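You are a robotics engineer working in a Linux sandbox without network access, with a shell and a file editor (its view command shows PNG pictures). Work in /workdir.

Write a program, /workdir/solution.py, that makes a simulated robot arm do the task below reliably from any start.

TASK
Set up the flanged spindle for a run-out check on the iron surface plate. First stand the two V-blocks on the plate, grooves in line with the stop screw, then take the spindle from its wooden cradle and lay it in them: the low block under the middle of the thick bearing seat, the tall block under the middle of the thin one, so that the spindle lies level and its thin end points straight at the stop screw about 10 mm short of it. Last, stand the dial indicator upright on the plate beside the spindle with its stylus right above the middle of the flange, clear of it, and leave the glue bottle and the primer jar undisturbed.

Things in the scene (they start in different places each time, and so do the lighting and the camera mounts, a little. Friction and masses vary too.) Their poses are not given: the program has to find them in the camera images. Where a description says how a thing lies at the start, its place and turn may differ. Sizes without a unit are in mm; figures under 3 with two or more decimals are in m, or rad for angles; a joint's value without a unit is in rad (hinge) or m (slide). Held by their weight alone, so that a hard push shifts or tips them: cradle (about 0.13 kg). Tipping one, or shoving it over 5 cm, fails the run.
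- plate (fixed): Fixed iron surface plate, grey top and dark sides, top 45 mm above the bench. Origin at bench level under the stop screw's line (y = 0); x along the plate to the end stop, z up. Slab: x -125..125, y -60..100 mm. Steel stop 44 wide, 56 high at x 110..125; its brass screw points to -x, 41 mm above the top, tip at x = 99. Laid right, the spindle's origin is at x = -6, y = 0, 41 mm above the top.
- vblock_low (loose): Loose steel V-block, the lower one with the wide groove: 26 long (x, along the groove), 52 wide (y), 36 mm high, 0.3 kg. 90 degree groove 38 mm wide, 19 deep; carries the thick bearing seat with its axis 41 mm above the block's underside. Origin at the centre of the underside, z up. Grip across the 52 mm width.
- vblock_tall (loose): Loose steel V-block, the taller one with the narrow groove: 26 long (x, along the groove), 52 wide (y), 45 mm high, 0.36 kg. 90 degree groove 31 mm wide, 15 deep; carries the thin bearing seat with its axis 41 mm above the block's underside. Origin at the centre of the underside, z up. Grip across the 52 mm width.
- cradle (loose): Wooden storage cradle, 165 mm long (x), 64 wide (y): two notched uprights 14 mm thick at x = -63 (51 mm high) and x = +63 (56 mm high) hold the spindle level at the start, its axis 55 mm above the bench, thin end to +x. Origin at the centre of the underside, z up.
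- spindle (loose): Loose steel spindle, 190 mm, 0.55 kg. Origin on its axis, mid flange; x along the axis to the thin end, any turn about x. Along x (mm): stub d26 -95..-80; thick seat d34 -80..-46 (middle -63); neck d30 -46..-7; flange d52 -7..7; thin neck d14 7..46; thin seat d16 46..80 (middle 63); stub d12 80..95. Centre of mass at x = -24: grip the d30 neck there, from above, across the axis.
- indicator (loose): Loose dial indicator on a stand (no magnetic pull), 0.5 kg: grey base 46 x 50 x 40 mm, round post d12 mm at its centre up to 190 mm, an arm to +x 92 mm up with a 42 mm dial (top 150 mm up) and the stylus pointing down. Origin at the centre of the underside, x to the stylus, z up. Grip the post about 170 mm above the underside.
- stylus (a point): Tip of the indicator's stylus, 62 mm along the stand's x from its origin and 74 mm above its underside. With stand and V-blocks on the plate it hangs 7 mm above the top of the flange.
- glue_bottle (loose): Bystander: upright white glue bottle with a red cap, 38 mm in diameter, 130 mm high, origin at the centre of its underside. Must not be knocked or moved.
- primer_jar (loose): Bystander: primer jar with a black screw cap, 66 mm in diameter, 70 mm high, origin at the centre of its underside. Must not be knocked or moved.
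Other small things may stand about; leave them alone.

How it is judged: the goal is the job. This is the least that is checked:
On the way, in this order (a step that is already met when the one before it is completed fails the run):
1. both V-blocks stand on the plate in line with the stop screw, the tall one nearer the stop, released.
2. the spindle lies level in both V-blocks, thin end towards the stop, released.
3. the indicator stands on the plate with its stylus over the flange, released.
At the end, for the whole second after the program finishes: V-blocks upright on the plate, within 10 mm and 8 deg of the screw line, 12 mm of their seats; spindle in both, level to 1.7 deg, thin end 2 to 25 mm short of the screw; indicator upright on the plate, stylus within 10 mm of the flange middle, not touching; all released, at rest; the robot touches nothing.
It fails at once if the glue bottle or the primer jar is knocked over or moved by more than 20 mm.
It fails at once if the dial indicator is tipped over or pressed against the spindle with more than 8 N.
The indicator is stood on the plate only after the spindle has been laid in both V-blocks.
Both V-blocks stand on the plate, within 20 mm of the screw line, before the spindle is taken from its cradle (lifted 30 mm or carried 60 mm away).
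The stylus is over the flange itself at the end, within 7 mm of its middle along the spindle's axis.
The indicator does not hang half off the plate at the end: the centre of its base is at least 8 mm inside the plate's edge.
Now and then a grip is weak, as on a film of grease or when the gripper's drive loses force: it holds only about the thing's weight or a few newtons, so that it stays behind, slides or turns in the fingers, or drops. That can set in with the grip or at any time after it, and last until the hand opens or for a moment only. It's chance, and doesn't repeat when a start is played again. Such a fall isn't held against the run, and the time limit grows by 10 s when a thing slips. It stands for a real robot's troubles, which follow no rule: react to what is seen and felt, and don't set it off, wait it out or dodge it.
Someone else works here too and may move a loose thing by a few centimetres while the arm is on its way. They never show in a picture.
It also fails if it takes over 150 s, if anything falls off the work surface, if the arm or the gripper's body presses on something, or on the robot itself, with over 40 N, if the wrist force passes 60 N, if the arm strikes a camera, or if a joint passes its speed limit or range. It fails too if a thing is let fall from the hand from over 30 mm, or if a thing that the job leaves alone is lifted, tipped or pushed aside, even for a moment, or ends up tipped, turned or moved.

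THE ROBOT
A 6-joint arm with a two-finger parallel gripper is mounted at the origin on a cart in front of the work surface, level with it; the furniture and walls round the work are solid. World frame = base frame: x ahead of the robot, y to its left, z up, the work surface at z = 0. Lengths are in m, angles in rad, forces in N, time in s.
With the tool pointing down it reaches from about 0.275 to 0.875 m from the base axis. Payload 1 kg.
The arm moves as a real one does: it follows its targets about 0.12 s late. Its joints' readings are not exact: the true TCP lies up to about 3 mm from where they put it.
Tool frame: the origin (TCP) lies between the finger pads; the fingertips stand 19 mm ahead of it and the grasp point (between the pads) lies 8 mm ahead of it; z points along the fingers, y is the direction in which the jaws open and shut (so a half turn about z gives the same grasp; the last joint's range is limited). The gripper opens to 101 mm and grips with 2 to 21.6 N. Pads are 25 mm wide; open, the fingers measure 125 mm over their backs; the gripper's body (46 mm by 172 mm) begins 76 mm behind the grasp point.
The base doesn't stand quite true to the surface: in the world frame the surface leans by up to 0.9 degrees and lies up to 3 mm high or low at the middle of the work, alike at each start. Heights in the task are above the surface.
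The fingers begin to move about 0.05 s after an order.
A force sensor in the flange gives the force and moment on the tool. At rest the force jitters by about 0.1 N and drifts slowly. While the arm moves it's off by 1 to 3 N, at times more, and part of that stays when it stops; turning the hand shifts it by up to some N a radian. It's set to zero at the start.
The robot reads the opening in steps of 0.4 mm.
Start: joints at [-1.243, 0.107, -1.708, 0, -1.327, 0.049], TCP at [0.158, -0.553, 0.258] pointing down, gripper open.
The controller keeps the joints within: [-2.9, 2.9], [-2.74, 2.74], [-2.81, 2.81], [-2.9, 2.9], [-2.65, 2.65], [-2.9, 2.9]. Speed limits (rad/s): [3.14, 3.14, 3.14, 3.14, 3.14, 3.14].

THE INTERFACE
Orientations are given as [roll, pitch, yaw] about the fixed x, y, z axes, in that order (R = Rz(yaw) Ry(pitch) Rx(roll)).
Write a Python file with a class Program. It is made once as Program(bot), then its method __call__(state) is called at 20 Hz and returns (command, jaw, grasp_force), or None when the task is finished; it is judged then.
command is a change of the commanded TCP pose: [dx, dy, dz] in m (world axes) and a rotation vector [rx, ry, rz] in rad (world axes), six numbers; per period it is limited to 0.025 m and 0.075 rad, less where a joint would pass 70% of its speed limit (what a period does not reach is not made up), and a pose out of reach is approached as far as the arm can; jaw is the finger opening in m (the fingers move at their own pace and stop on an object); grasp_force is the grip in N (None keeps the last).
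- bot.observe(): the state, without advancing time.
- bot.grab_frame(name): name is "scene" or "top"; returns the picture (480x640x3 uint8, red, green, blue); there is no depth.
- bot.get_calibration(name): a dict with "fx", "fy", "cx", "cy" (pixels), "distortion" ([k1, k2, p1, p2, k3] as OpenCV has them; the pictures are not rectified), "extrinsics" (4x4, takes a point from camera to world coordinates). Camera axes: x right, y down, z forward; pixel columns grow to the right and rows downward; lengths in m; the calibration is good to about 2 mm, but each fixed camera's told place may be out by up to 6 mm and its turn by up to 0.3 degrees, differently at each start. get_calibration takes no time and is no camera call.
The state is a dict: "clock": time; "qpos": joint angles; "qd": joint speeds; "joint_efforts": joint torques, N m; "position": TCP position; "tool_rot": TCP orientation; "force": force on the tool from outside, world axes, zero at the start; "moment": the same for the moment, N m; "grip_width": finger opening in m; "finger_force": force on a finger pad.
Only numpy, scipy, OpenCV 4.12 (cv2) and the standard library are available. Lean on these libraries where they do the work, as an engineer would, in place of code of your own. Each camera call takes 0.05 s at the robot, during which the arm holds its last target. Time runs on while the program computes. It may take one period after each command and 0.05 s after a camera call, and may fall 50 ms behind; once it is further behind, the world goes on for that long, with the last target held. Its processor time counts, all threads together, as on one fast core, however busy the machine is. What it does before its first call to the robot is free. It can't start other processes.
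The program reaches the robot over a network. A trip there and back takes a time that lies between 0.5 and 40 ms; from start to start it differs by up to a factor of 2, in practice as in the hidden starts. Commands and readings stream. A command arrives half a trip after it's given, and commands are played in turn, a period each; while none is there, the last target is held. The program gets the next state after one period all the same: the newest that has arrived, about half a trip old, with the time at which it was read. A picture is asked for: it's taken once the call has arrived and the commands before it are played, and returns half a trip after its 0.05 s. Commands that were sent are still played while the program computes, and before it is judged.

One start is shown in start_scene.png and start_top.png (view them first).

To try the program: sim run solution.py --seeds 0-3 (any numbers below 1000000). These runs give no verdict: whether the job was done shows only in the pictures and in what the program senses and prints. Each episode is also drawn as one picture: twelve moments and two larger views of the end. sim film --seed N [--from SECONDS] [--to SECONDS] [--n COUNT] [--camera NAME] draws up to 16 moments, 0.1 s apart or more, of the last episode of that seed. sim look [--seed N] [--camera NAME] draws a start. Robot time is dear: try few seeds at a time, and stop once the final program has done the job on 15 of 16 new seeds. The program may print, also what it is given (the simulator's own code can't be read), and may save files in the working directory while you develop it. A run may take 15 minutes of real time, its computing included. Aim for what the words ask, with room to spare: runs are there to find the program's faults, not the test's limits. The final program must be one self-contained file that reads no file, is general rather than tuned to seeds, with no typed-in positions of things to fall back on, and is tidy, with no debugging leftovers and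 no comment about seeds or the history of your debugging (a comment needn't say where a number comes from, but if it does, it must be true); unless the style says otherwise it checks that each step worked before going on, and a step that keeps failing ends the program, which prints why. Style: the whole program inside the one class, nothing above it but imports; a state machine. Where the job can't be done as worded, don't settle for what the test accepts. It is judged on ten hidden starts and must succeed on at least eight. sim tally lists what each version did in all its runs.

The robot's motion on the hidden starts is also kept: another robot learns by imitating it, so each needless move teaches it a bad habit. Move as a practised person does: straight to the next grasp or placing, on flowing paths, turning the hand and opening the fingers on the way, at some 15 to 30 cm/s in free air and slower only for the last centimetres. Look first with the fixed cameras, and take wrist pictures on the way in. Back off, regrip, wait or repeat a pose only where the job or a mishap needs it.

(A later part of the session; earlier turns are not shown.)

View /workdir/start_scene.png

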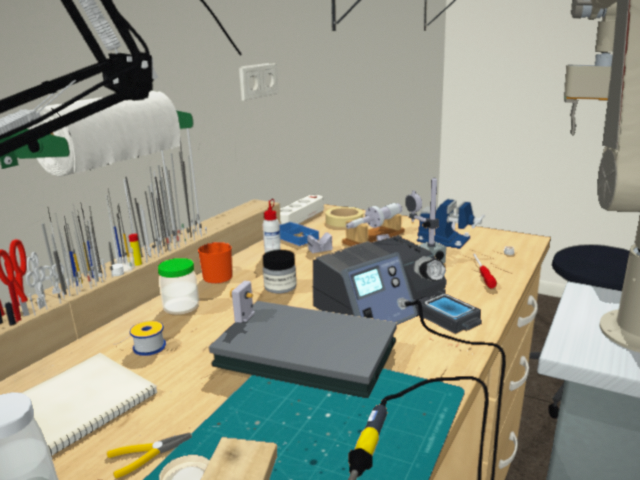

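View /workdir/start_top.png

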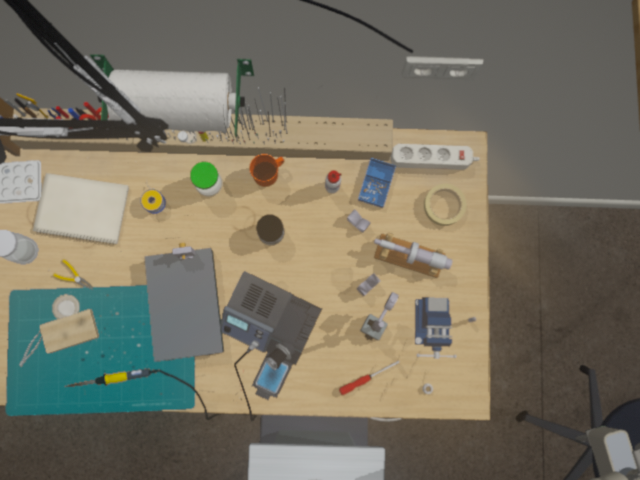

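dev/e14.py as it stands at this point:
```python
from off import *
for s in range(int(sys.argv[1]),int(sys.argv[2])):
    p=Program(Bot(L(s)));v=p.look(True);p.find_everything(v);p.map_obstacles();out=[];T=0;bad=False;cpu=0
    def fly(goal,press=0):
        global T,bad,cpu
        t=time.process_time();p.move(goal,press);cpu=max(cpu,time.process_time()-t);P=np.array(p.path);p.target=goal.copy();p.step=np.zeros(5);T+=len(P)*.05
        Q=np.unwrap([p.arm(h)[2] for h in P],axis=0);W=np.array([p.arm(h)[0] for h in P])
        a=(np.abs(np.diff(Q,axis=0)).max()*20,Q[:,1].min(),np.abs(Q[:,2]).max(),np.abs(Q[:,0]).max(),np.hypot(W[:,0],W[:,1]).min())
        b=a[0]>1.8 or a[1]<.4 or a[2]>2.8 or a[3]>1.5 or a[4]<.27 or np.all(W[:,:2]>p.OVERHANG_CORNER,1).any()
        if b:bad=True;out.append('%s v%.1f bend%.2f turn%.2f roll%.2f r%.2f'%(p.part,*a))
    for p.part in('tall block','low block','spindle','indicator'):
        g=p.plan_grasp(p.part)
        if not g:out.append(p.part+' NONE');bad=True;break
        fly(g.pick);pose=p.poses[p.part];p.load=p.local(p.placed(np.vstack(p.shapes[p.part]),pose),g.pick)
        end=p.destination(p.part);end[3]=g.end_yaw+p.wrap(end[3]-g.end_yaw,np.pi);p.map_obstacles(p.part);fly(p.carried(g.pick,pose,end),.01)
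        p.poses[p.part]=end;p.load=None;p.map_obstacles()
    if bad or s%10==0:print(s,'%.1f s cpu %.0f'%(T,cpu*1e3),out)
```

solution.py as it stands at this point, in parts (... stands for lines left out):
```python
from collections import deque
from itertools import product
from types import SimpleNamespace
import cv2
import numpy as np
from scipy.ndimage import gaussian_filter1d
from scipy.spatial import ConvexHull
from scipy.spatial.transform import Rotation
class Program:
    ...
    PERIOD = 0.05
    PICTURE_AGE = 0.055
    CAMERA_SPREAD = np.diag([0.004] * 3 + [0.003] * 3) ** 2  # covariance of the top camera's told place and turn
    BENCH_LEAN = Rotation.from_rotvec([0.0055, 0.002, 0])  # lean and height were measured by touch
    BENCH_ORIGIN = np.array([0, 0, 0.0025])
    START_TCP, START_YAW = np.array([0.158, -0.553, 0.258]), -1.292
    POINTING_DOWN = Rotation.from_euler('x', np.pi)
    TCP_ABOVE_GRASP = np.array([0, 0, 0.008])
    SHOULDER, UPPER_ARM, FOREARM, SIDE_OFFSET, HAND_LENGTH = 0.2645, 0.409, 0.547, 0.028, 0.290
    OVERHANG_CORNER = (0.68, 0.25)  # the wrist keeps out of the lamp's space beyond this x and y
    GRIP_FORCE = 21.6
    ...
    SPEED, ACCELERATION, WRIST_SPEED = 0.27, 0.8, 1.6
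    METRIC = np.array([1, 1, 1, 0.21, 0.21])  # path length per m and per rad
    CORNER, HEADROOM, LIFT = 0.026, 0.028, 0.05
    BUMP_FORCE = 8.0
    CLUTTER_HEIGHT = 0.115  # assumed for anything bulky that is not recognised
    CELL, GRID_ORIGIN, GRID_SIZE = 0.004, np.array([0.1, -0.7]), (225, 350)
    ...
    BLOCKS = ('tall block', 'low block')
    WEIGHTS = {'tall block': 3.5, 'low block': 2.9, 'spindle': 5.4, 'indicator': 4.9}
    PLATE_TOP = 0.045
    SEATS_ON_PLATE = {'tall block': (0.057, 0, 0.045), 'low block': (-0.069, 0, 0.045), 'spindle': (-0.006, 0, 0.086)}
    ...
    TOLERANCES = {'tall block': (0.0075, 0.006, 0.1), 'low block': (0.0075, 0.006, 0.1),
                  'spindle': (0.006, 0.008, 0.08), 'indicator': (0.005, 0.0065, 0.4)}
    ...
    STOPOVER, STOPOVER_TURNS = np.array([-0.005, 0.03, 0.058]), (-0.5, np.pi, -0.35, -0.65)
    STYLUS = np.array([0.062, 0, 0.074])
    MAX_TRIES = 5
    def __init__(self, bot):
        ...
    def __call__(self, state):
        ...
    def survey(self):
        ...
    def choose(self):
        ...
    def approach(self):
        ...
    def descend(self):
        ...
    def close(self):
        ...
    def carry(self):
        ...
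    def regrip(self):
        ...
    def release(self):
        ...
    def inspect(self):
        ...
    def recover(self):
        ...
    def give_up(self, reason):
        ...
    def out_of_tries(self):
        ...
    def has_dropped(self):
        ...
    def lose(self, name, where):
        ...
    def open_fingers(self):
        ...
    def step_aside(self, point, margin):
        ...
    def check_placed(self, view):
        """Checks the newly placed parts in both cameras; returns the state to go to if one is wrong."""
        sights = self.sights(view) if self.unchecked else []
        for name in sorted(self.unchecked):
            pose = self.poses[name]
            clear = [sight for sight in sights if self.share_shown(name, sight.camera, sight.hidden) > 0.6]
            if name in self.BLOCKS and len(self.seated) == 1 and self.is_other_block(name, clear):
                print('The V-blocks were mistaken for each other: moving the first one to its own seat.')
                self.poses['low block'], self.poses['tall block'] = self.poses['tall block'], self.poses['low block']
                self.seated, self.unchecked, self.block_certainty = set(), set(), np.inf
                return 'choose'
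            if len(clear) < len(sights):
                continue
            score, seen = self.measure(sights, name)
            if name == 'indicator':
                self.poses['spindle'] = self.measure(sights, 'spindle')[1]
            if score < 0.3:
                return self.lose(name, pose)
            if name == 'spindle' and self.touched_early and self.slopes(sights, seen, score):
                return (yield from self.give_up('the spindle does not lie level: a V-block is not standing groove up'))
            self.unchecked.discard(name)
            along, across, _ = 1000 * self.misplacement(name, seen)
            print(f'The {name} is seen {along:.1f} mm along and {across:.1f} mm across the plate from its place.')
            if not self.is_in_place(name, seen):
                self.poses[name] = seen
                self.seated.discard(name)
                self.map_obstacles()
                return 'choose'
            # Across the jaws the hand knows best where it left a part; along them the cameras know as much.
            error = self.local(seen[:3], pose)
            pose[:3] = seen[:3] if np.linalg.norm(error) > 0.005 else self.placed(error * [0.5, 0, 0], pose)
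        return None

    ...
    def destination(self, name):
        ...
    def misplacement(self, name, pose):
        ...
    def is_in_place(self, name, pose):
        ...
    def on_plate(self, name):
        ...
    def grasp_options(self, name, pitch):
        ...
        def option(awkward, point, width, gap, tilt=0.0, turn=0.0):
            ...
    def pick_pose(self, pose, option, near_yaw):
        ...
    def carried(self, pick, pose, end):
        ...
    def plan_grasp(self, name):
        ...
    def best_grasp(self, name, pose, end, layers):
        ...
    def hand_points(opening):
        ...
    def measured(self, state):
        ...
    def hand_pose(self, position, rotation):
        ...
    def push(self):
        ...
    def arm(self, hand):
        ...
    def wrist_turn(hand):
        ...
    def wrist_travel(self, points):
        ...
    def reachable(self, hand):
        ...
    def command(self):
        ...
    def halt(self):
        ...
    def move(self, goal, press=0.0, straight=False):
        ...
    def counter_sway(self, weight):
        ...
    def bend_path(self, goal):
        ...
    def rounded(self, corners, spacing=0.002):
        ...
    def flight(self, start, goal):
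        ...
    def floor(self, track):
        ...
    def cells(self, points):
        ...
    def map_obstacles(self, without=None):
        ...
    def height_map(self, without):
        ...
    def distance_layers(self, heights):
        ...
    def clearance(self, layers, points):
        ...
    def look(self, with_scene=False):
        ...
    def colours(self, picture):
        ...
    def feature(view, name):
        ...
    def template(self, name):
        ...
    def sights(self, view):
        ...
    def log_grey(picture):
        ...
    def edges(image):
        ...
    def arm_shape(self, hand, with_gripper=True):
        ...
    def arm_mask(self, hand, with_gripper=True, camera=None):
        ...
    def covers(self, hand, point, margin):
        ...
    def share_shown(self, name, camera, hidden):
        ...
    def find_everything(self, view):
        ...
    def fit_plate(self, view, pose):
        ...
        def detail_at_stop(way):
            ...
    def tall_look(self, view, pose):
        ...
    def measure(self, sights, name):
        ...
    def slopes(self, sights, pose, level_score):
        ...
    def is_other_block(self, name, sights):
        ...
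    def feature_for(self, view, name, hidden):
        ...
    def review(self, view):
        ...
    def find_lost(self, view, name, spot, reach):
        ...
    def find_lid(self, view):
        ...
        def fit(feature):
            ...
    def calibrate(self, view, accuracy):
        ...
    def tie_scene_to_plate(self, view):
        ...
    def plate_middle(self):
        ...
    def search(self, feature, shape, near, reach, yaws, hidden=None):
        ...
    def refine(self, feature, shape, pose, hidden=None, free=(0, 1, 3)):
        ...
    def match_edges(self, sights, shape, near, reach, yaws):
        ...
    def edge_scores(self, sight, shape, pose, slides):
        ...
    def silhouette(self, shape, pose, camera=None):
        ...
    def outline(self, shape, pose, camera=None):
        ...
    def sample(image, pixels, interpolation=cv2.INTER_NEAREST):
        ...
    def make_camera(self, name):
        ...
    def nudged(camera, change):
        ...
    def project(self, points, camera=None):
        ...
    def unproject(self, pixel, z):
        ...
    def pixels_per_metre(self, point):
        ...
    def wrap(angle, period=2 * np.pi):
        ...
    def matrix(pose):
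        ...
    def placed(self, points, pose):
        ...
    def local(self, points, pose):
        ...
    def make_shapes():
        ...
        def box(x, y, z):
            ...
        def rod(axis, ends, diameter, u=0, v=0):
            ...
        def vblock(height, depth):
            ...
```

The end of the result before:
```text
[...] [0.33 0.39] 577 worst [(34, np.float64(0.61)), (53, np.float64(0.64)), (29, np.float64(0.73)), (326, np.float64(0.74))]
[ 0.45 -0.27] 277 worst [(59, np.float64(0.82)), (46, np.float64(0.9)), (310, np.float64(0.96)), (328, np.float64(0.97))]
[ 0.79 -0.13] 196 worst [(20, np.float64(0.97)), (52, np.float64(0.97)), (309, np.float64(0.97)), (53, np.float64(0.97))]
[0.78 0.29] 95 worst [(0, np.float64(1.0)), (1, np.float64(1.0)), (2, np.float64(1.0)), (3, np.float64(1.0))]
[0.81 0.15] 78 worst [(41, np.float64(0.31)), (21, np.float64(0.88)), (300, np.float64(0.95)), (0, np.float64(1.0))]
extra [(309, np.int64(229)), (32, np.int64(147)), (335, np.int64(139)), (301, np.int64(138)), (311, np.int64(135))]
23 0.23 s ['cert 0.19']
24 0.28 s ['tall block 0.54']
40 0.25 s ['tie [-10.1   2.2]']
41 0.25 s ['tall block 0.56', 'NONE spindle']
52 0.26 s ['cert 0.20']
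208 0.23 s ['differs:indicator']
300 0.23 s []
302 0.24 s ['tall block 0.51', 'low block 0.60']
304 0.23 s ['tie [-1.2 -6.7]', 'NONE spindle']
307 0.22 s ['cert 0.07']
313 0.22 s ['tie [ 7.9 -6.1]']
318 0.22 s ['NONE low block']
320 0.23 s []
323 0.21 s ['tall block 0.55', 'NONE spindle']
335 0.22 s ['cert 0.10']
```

```bash
cd /workdir/dev && python3 e14.py 0 60 | grep -v "\[\]"; python3 e14.py 300 340 | grep -v "\[\]"; cd ..; sim run solution.py --seeds 208,307,317 | tee -a dev/final3.log | sed 's/ the plate from its place.//; s/(forces smoothed.*limit)//'
```

```text
317 27.7 s cpu 5 ['tall block v0.9 bend1.28 turn0.71 roll0.18 r0.74']
318 7.4 s cpu 4 ['low block NONE']
seed 208: ran (33.12 s, 0.39 s of it while the program computed)
  peaks : {'wrist_N': 8.79, 'joint_speed': 0.37}
  printed:
    The tall block is seen 0.9 mm along and 0.4 mm across
    The low block is seen 0.1 mm along and 0.5 mm across
    The spindle is seen 1.7 mm along and 2.6 mm across
    The indicator is seen 0.5 mm along and 2.5 mm across
    The set-up is complete.
seed 307: ran (42.11 s, 0.88 s of it while the program computed)
  peaks : {'wrist_N': 8.69, 'joint_speed': 0.41}
  printed:
    The V-blocks were mistaken for each other: moving the first one to its own seat.
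    The low block is not where it should be: looking for it.
    The low block is seen 1.8 mm along and 0.3 mm across
    The tall block is seen 1.0 mm along and 1.2 mm across
    The spindle is seen 0.6 mm along and 1.3 mm across
    The indicator is seen 1.4 mm along and 2.4 mm across
    The set-up is complete.
seed 317: ran (31.62 s, 0.38 s of it while the program computed)
  peaks : {'wrist_N': 7.55, 'joint_speed': 0.41}; upsets: ['vblock_low was moved 32 mm at 3.0 s']
  printed:
    The tall block is seen 2.1 mm along and 1.0 mm across
    The low block is seen 0.5 mm along and 0.0 mm across
    The spindle is seen 1.1 mm along and 1.8 mm across
    The indicator is seen 2.1 mm along and 0.7 mm across
    The set-up is complete.
seed 208 drawn, picture: /workdir/pics/film_180_208.png
seed 307 drawn, picture: /workdir/pics/film_180_307.png
seed 317 drawn, picture: /workdir/pics/film_180_317.png
3 run
```

```bash
cd /workdir && sim film --seed 307 --from 10 --to 22 --n 16 --camera scene
```

View /workdir/pics/part_6_307.png

```text
picture: /workdir/pics/part_6_307.png
```

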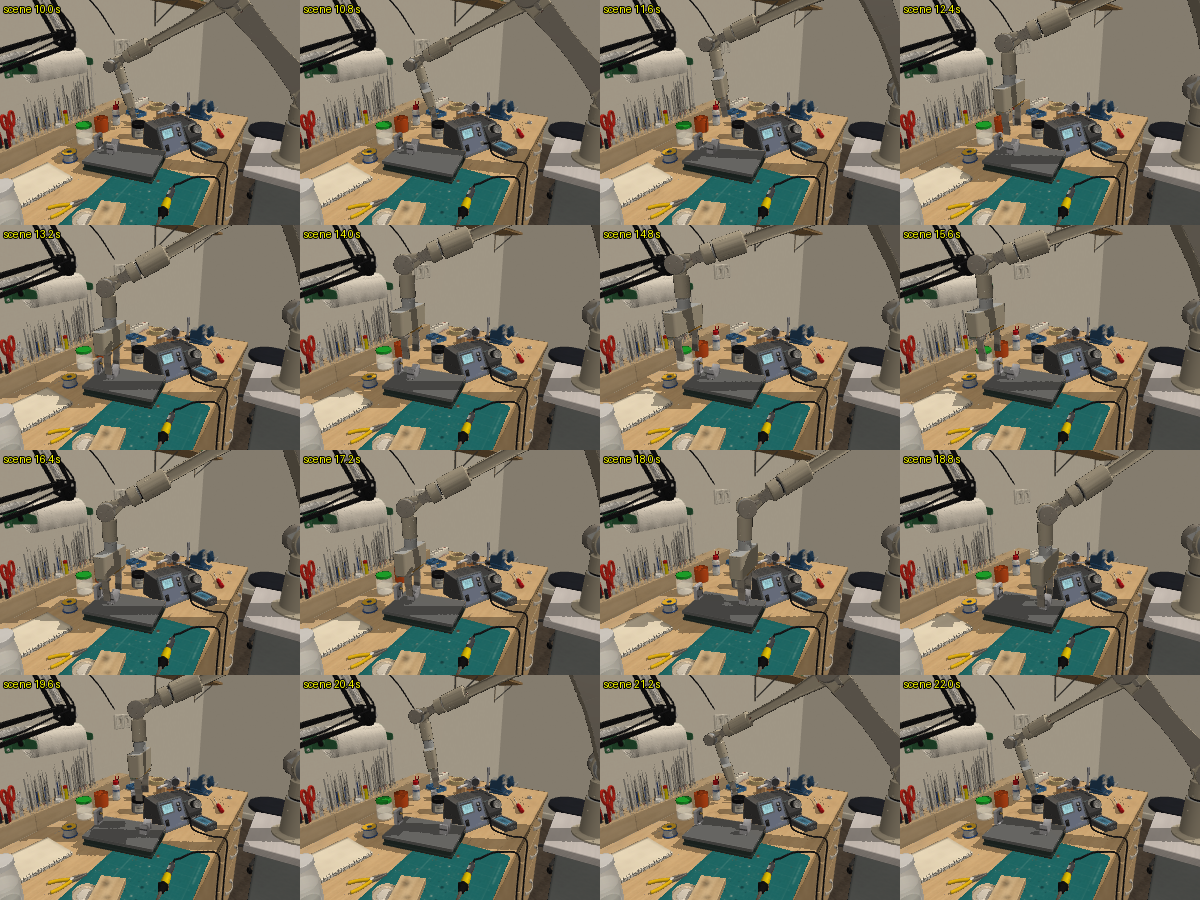

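```bash
cd /workdir && md5sum solution.py && sim run solution.py --seeds 400-407 | tee -a dev/final4.log | sed 's/ the plate from its place.//; s/(forces smoothed.*limit)//' | grep -v "drawn\|printed"
```

```text
412b511a9918d9dd810151535e401127  solution.py
seed 400: ran (32.68 s, 0.33 s of it while the program computed)
  peaks : {'wrist_N': 8.42, 'joint_speed': 0.48}
    The tall block is seen 0.2 mm along and 1.2 mm across
    The low block is seen 0.2 mm along and 0.3 mm across
    The spindle is seen 3.1 mm along and 0.9 mm across
    The indicator is seen 0.7 mm along and 0.6 mm across
    The set-up is complete.
seed 401: ran (34.61 s, 0.31 s of it while the program computed)
  peaks : {'wrist_N': 8.59, 'joint_speed': 0.31}; upsets: ['vblock_low was moved 19 mm at 3.5 s']
    The tall block is seen 1.0 mm along and 4.7 mm across
    The grip on the low block has lost force: gripping afresh.
    The grip on the low block has lost force: gripping afresh.
    The low block is seen 1.3 mm along and 2.0 mm across
    The spindle is seen 0.0 mm along and 1.3 mm across
    The indicator is seen 0.7 mm along and 1.6 mm across
    The set-up is complete.
seed 402: ran (31.82 s, 0.33 s of it while the program computed)
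  peaks : {'wrist_N': 6.62, 'joint_speed': 0.39}; upsets: ['vblock_low was moved 20 mm at 3.5 s']
    The tall block is seen 0.8 mm along and 2.3 mm across
    The low block is seen 0.6 mm along and 0.6 mm across
    The spindle is seen 1.5 mm along and 2.1 mm across
    The indicator is seen 1.1 mm along and 1.4 mm across
    The set-up is complete.
seed 403: ran (32.29 s, 0.32 s of it while the program computed)
  peaks : {'wrist_N': 8.55, 'joint_speed': 0.33}; upsets: ['vblock_low was moved 28 mm at 3.6 s']
    The grip on the tall block has lost force: gripping afresh.
    The tall block is seen 1.0 mm along and 1.6 mm across
    The low block is seen 1.9 mm along and 1.0 mm across
    The spindle is seen 2.1 mm along and 1.5 mm across
    The indicator is seen 2.4 mm along and 0.2 mm across
    The set-up is complete.
seed 404: ran (31.46 s, 0.34 s of it while the program computed)
  peaks : {'wrist_N': 7.73, 'joint_speed': 0.38}; upsets: ['vblock_low was moved 27 mm at 3.8 s']
    The grip on the low block has lost force: gripping afresh.
    The low block is seen 0.2 mm along and 0.8 mm across
    The tall block is seen 0.7 mm along and 3.0 mm across
    The spindle is seen 1.0 mm along and 1.9 mm across
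    The indicator is seen 0.7 mm along and 0.4 mm across
    The set-up is complete.
seed 405: ran (31.46 s, 0.35 s of it while the program computed)
  peaks : {'wrist_N': 7.18, 'joint_speed': 0.43}
    The tall block is seen 0.9 mm along and 3.1 mm across
    The low block is seen 1.2 mm along and 2.7 mm across
    The spindle is seen 1.7 mm along and 2.9 mm across
    The indicator is seen 2.0 mm along and 3.4 mm across
    The set-up is complete.
seed 406: ran (31.47 s, 0.39 s of it while the program computed)
  peaks : {'wrist_N': 7.79, 'joint_speed': 0.36}
    The tall block is seen 0.9 mm along and 0.7 mm across
    The low block is seen 0.7 mm along and 3.7 mm across
    The spindle is seen 2.4 mm along and 2.2 mm across
    The indicator is seen 2.0 mm along and 2.1 mm across
    The set-up is complete.
seed 407: ran (31.38 s, 0.36 s of it while the program computed)
  peaks : {'wrist_N': 6.91, 'joint_speed': 0.57}
    The tall block is seen 0.9 mm along and 0.5 mm across
    The low block is seen 1.5 mm along and 1.3 mm across
    The spindle is seen 2.6 mm along and 1.3 mm across
    The indicator is seen 1.8 mm along and 1.0 mm across
    The set-up is complete.
8 run
```

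```bash
cd /workdir && sim run solution.py --seeds 408-415 | tee -a dev/final4.log | sed 's/ the plate from its place.//; s/(forces smoothed.*limit)//' | grep -v "drawn\|printed"; sim tally | tail -6
```

```text
seed 408: ran (36.43 s, 0.38 s of it while the program computed)
  peaks : {'wrist_N': 8.71, 'joint_speed': 0.52}; upsets: ['vblock_low was moved 26 mm at 3.4 s']
    The low block is seen 1.6 mm along and 0.7 mm across
    The tall block is seen 0.3 mm along and 2.4 mm across
    The spindle is not where it should be: looking for it.
    The low block is seen 1.0 mm along and 0.2 mm across
    The tall block is seen 0.2 mm along and 2.3 mm across
    The spindle is seen 0.9 mm along and 1.5 mm across
    The indicator is seen 3.3 mm along and 0.9 mm across
    The set-up is complete.
seed 409: ran (35.83 s, 0.35 s of it while the program computed)
  peaks : {'wrist_N': 10.03, 'joint_speed': 0.32}
    The tall block is not where it should be: looking for it.
    The tall block is seen 0.8 mm along and 1.9 mm across
    The low block is seen 2.4 mm along and 1.0 mm across
    The spindle is seen 2.7 mm along and 2.0 mm across
    The indicator is seen 1.0 mm along and 1.0 mm across
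    The set-up is complete.
seed 410: ran (31.0 s, 0.32 s of it while the program computed)
  peaks : {'wrist_N': 8.44, 'joint_speed': 0.29}
    The tall block is seen 0.5 mm along and 3.8 mm across
    The low block is seen 0.7 mm along and 2.5 mm across
    The spindle is seen 2.6 mm along and 4.8 mm across
    The indicator is seen 2.9 mm along and 1.8 mm across
    The set-up is complete.
seed 411: ran (32.72 s, 0.3 s of it while the program computed)
  peaks : {'wrist_N': 7.17, 'joint_speed': 0.43}; upsets: ['vblock_low was moved 29 mm at 2.8 s']
    The tall block is seen 3.2 mm along and 4.7 mm across
    The low block is seen 1.3 mm along and 1.7 mm across
    The spindle is seen 3.0 mm along and 1.5 mm across
    The indicator is seen 0.5 mm along and 0.5 mm across
    The set-up is complete.
seed 412: ran (31.1 s, 0.31 s of it while the program computed)
  peaks : {'wrist_N': 7.58, 'joint_speed': 0.32}
    The tall block is seen 2.6 mm along and 1.6 mm across
    The low block is seen 0.7 mm along and 1.9 mm across
    The spindle is seen 0.8 mm along and 2.7 mm across
    The indicator is seen 0.2 mm along and 1.5 mm across
    The set-up is complete.
seed 413: ran (32.92 s, 0.33 s of it while the program computed)
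  peaks : {'wrist_N': 7.92, 'joint_speed': 0.36}; upsets: ['vblock_low was moved 29 mm at 9.7 s']
    The tall block is seen 1.1 mm along and 3.6 mm across
    The low block is seen 3.3 mm along and 2.9 mm across
    The spindle is seen 0.3 mm along and 2.9 mm across
    The indicator is seen 0.7 mm along and 1.6 mm across
    The set-up is complete.
seed 414: ran (31.97 s, 0.3 s of it while the program computed)
  peaks : {'wrist_N': 8.1, 'joint_speed': 0.33}
    The tall block is seen 0.8 mm along and 2.9 mm across
    The low block is seen 1.8 mm along and 1.8 mm across
    The spindle is seen 2.5 mm along and 2.9 mm across
    The indicator is seen 4.0 mm along and 1.0 mm across
    The set-up is complete.
seed 415: ran (32.12 s, 0.32 s of it while the program computed)
  peaks : {'wrist_N': 6.58, 'joint_speed': 0.35}
    The tall block is seen 1.0 mm along and 2.3 mm across
    The low block is seen 1.3 mm along and 0.7 mm across
    The spindle is seen 3.5 mm along and 2.1 mm across
    The indicator is seen 0.7 mm along and 1.5 mm across
    The set-up is complete.
8 run
version 13, dev/run.py: 3 runs, on seeds 19-21; peak wrist force 7 N, highest fall 67 mm, largest shift of a thing to be left alone 1 mm
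version 14, dev/run.py: 4 runs, on seeds 22-25; peak wrist force 8 N, highest fall 87 mm, largest shift of a thing to be left alone 132 mm
version 15, solution.py: 16 runs, on seeds 100-115; peak wrist force 9 N, highest fall 0 mm, largest shift of a thing to be left alone 3 mm
version 16, dev/run.py: 2 runs, on seeds 110,112; peak wrist force 5 N, highest fall 0 mm, largest shift of a thing to be left alone 0 mm
version 17, solution.py: 12 runs, on seeds 110,112,200-209; peak wrist force 9 N, highest fall 1 mm, largest shift of a thing to be left alone 2 mm
version 18, solution.py as it stands: 19 runs, on seeds 208,307,317,400-415; peak wrist force 10 N, highest fall 0 mm, largest shift of a thing to be left alone 4 mm
```

```bash
cd /workdir && python3 - <<'E'
import cv2,numpy as np,glob
T=[];S=[]
for s in range(400,416):
    im=cv2.imread(sorted(glob.glob('pics/film_*_%d.png'%s))[-1])[675:]
    a=cv2.resize(im[185:325,105:245],None,fx=3,fy=3,interpolation=cv2.INTER_CUBIC);b=cv2.resize(im[205:365,745:955],None,fx=2,fy=2,interpolation=cv2.INTER_CUBIC)
    for x in(a,b):cv2.putText(x,str(s),(5,25),0,.8,(0,0,255),2)
    T.append(a);S.append(b)
for n,I in(('a',T),('b',S)):cv2.imwrite('pics/%s.png'%n,np.vstack([np.hstack(I[i:i+4]) for i in range(0,16,4)]))
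E
sim film --seed 409 --from 3 --to 9 --n 16 --camera top;  sim film --seed 408 --from 18 --to 24 --n 16 --camera scene
```

View /workdir/pics/a.png

View /workdir/pics/b.png

```text
picture: /workdir/pics/part_7_409.png
picture: /workdir/pics/part_8_408.png
```

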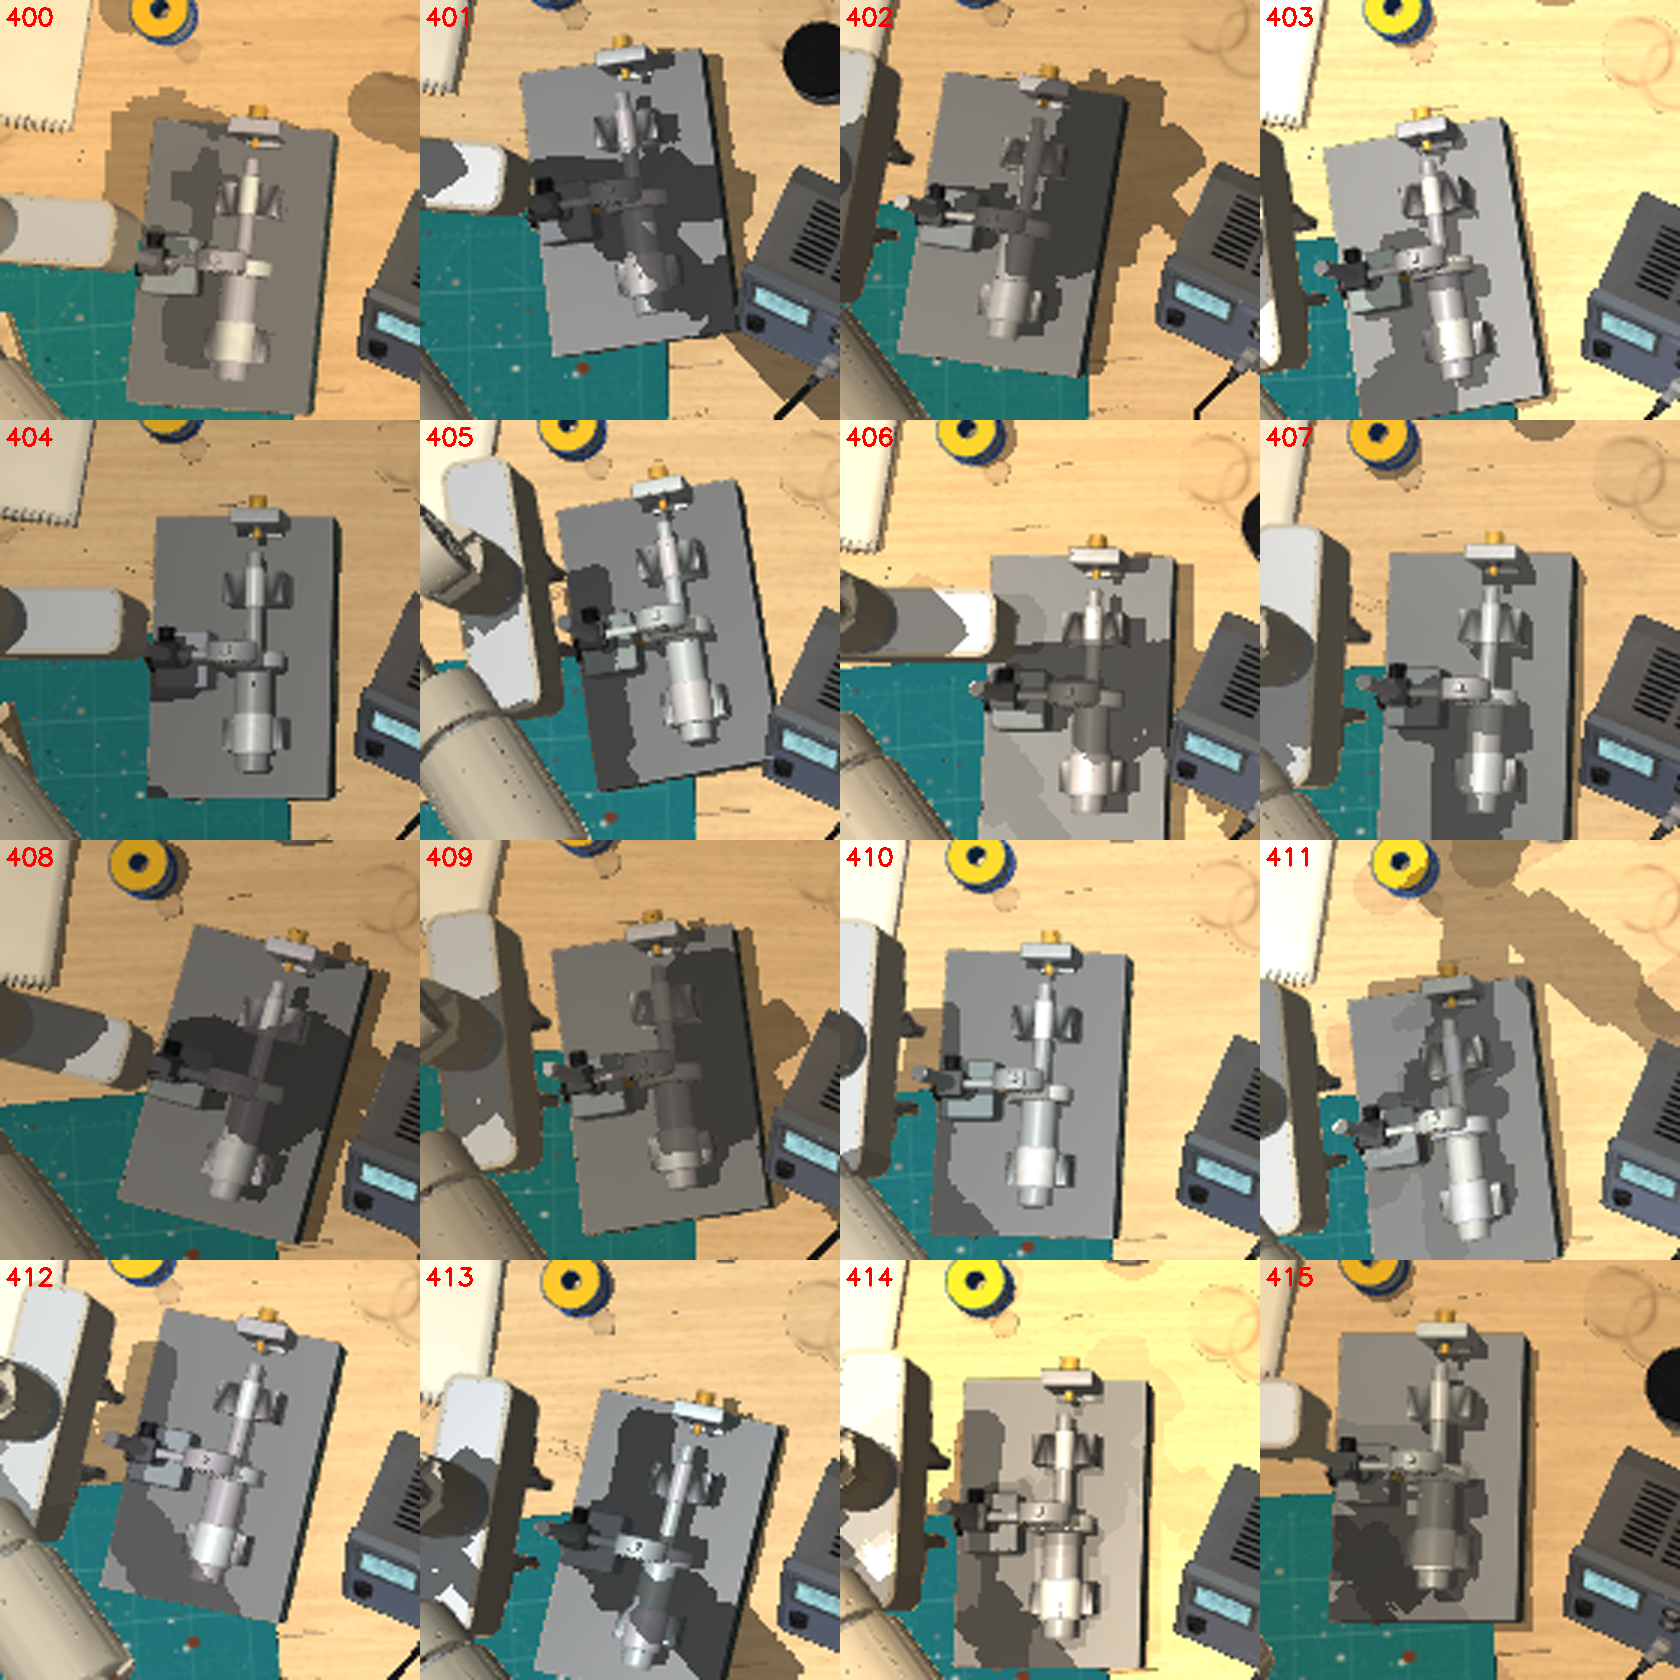

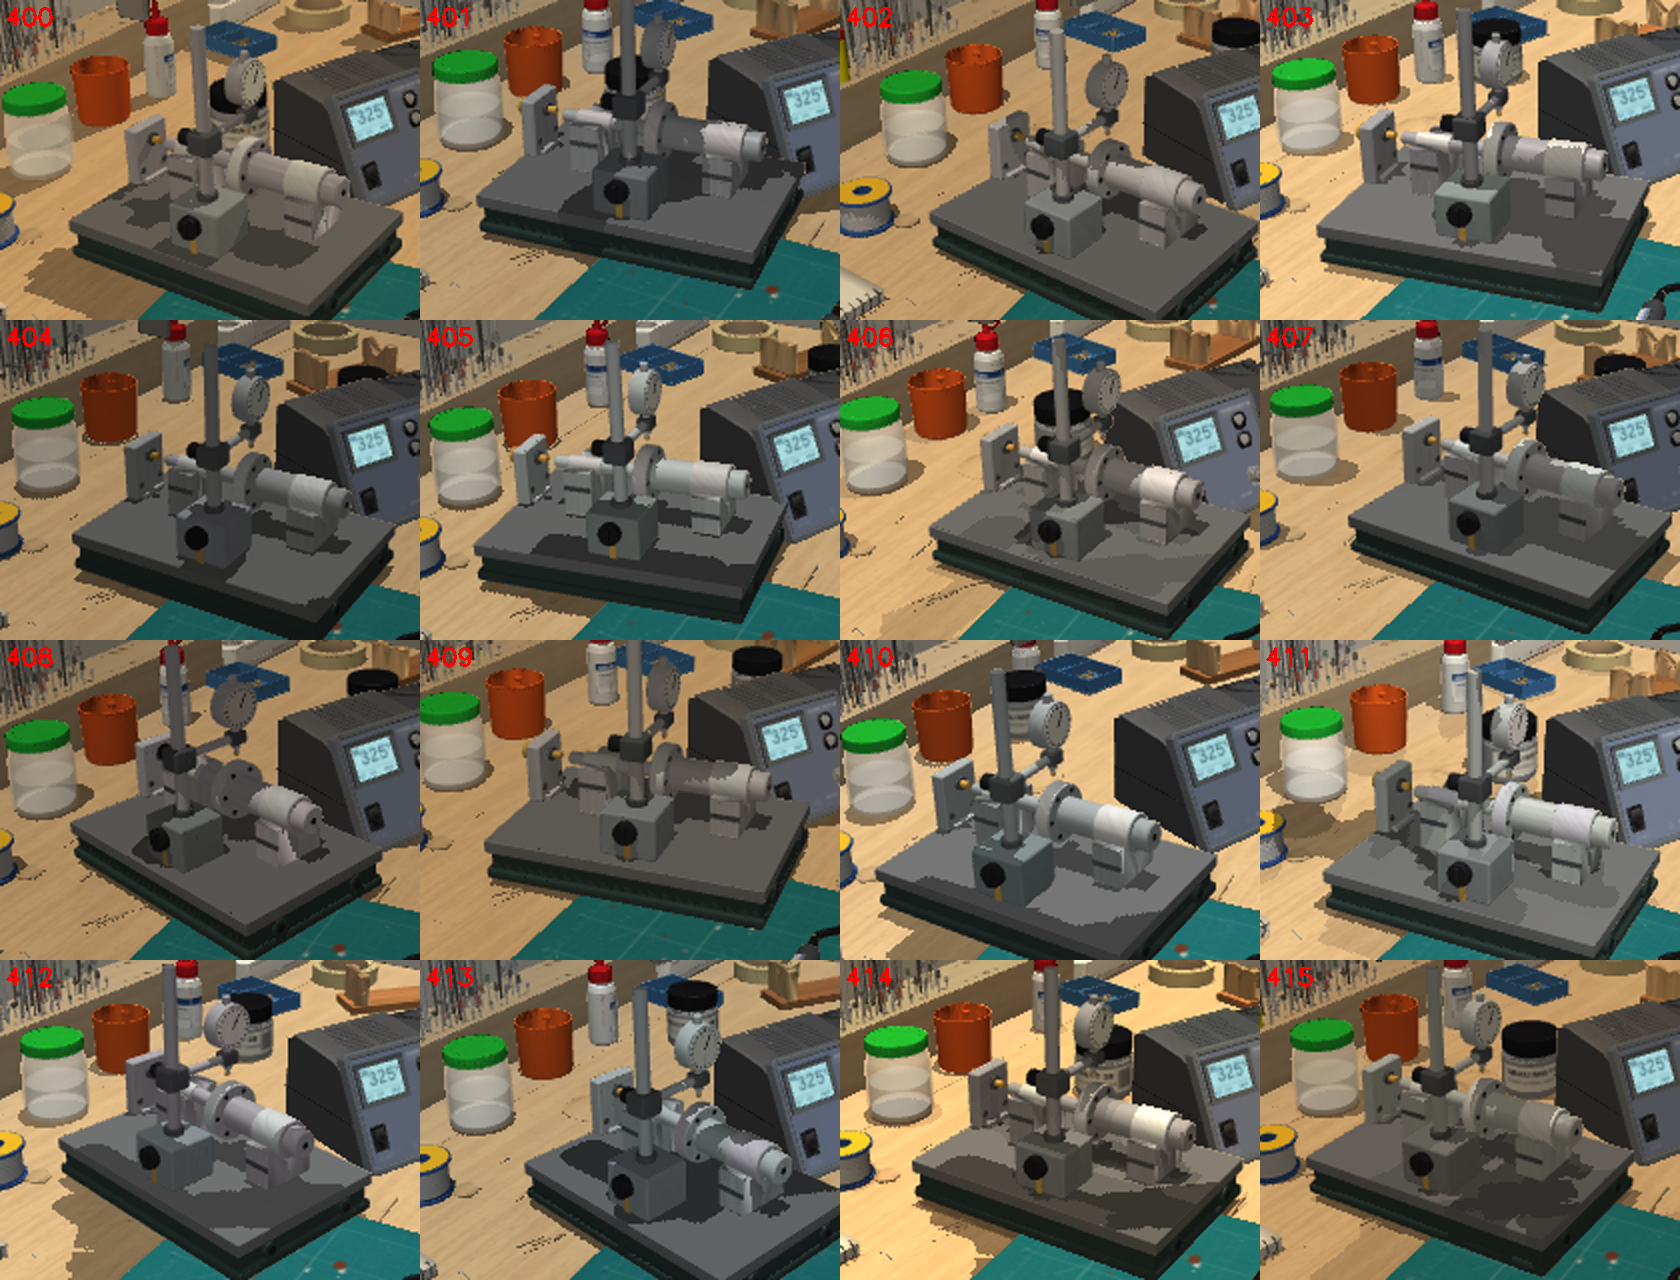

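View /workdir/pics/part_7_409.png

View /workdir/pics/part_8_408.png

```bash
cd /workdir && md5sum solution.py; grep -n "dbg\|seed\|open(\|pickle" solution.py; grep -n "#" solution.py | grep -v -- "-----"; wc -l solution.py
```

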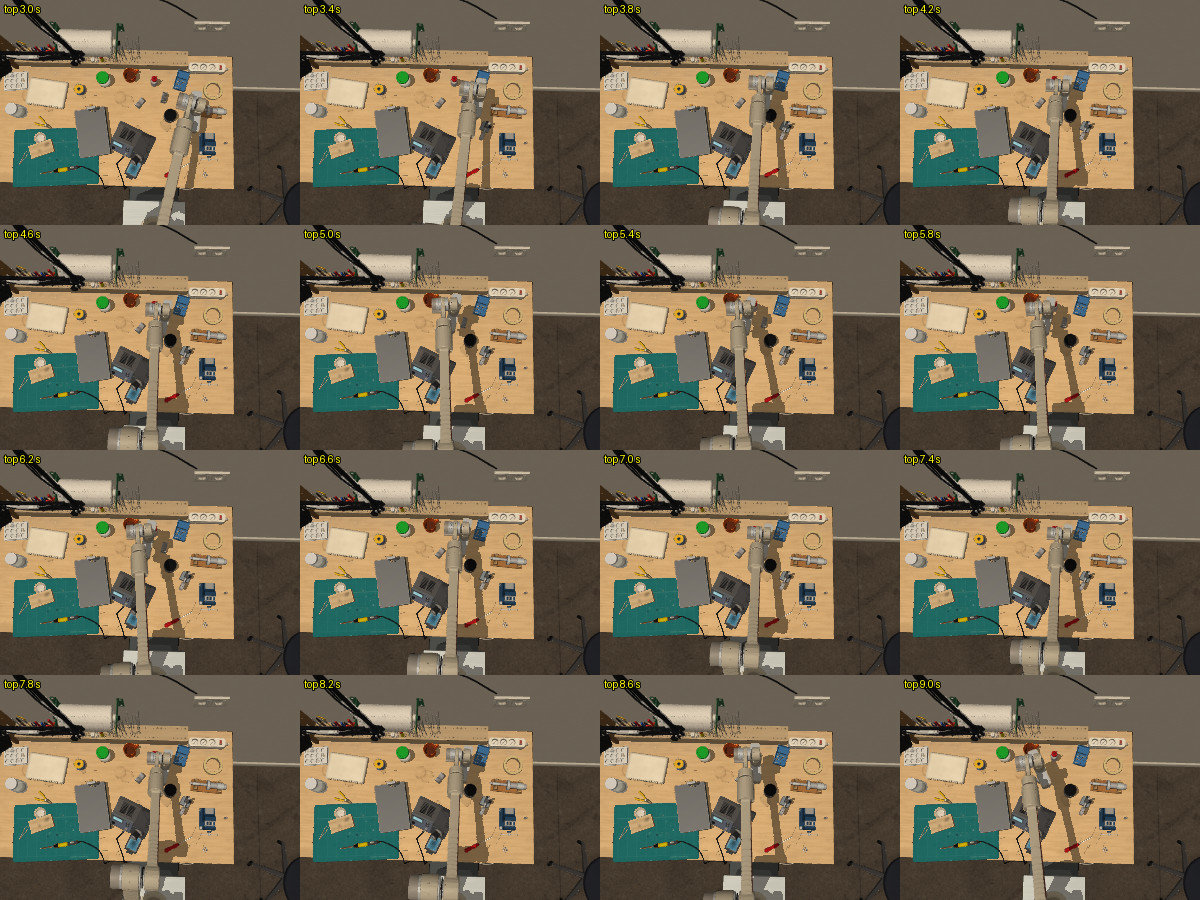

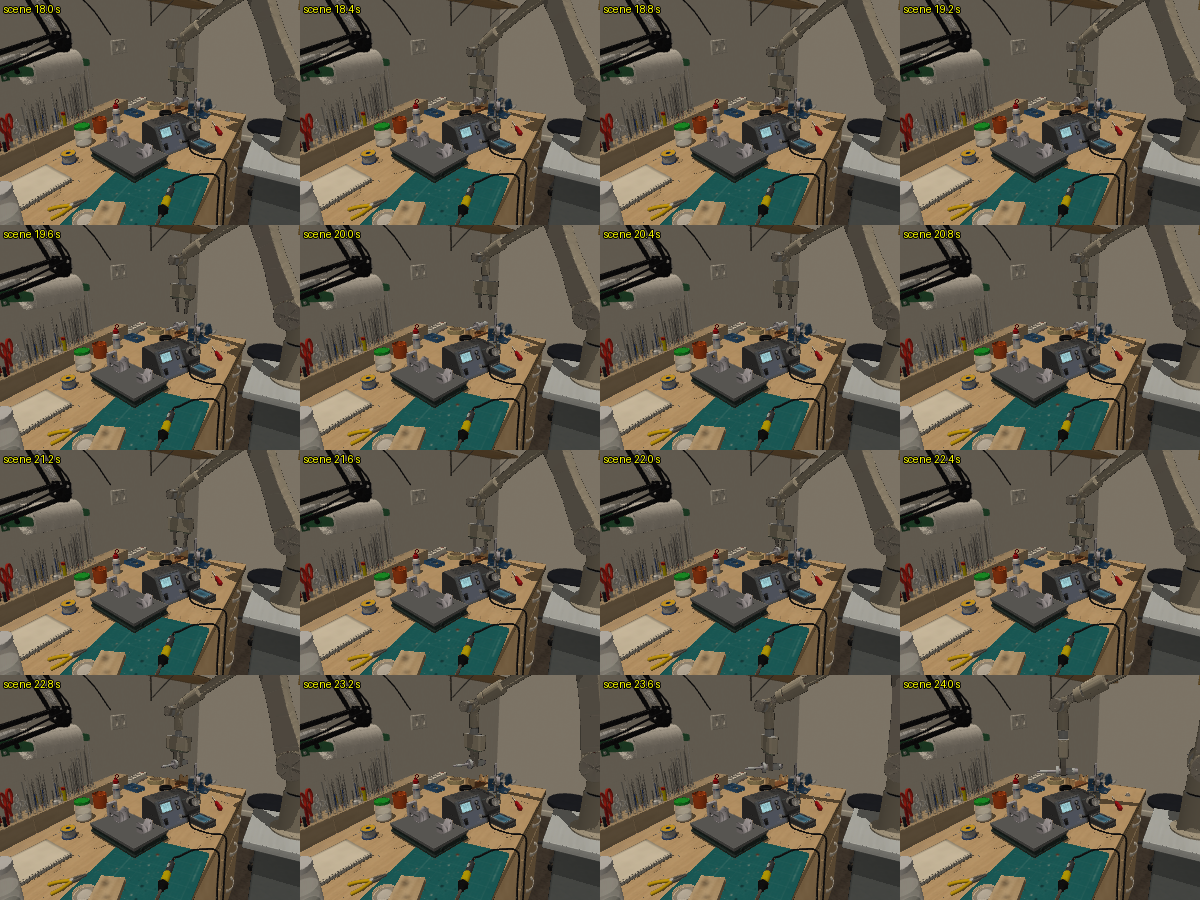

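```text
412b511a9918d9dd810151535e401127  solution.py
29:    # The robot and its cell
32:    CAMERA_SPREAD = np.diag([0.004] * 3 + [0.003] * 3) ** 2  # covariance of the top camera's told place and turn
33:    BENCH_LEAN = Rotation.from_rotvec([0.0055, 0.002, 0])  # lean and height were measured by touch
39:    OVERHANG_CORNER = (0.68, 0.25)  # the wrist keeps out of the lamp's space beyond this x and y
42:    # Motion
44:    METRIC = np.array([1, 1, 1, 0.21, 0.21])  # path length per m and per rad
47:    CLUTTER_HEIGHT = 0.115  # assumed for anything bulky that is not recognised
50:    # The job
55:    # how far a placed part may be seen off its place: along the plate, across it, turned
58:    # where on the plate a fallen block may be laid, and how turned, to be gripped anew and stood up
354:            # Across the jaws the hand knows best where it left a part; along them the cameras know as much.
412:                # A grip across the block's length is kept for when neighbours leave no room across its width.
731:        # name, height of its origin, turns to try, least score
743:            if name == 'indicator':  # so tall that its outline depends on where it stands
850:        # height of the origin and pitch for each way the part can rest on a flat top
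900:        if miss @ np.linalg.solve(spread, miss) > 16:  # this sighting or an earlier one is wrong: trust both less
1120 solution.py
```

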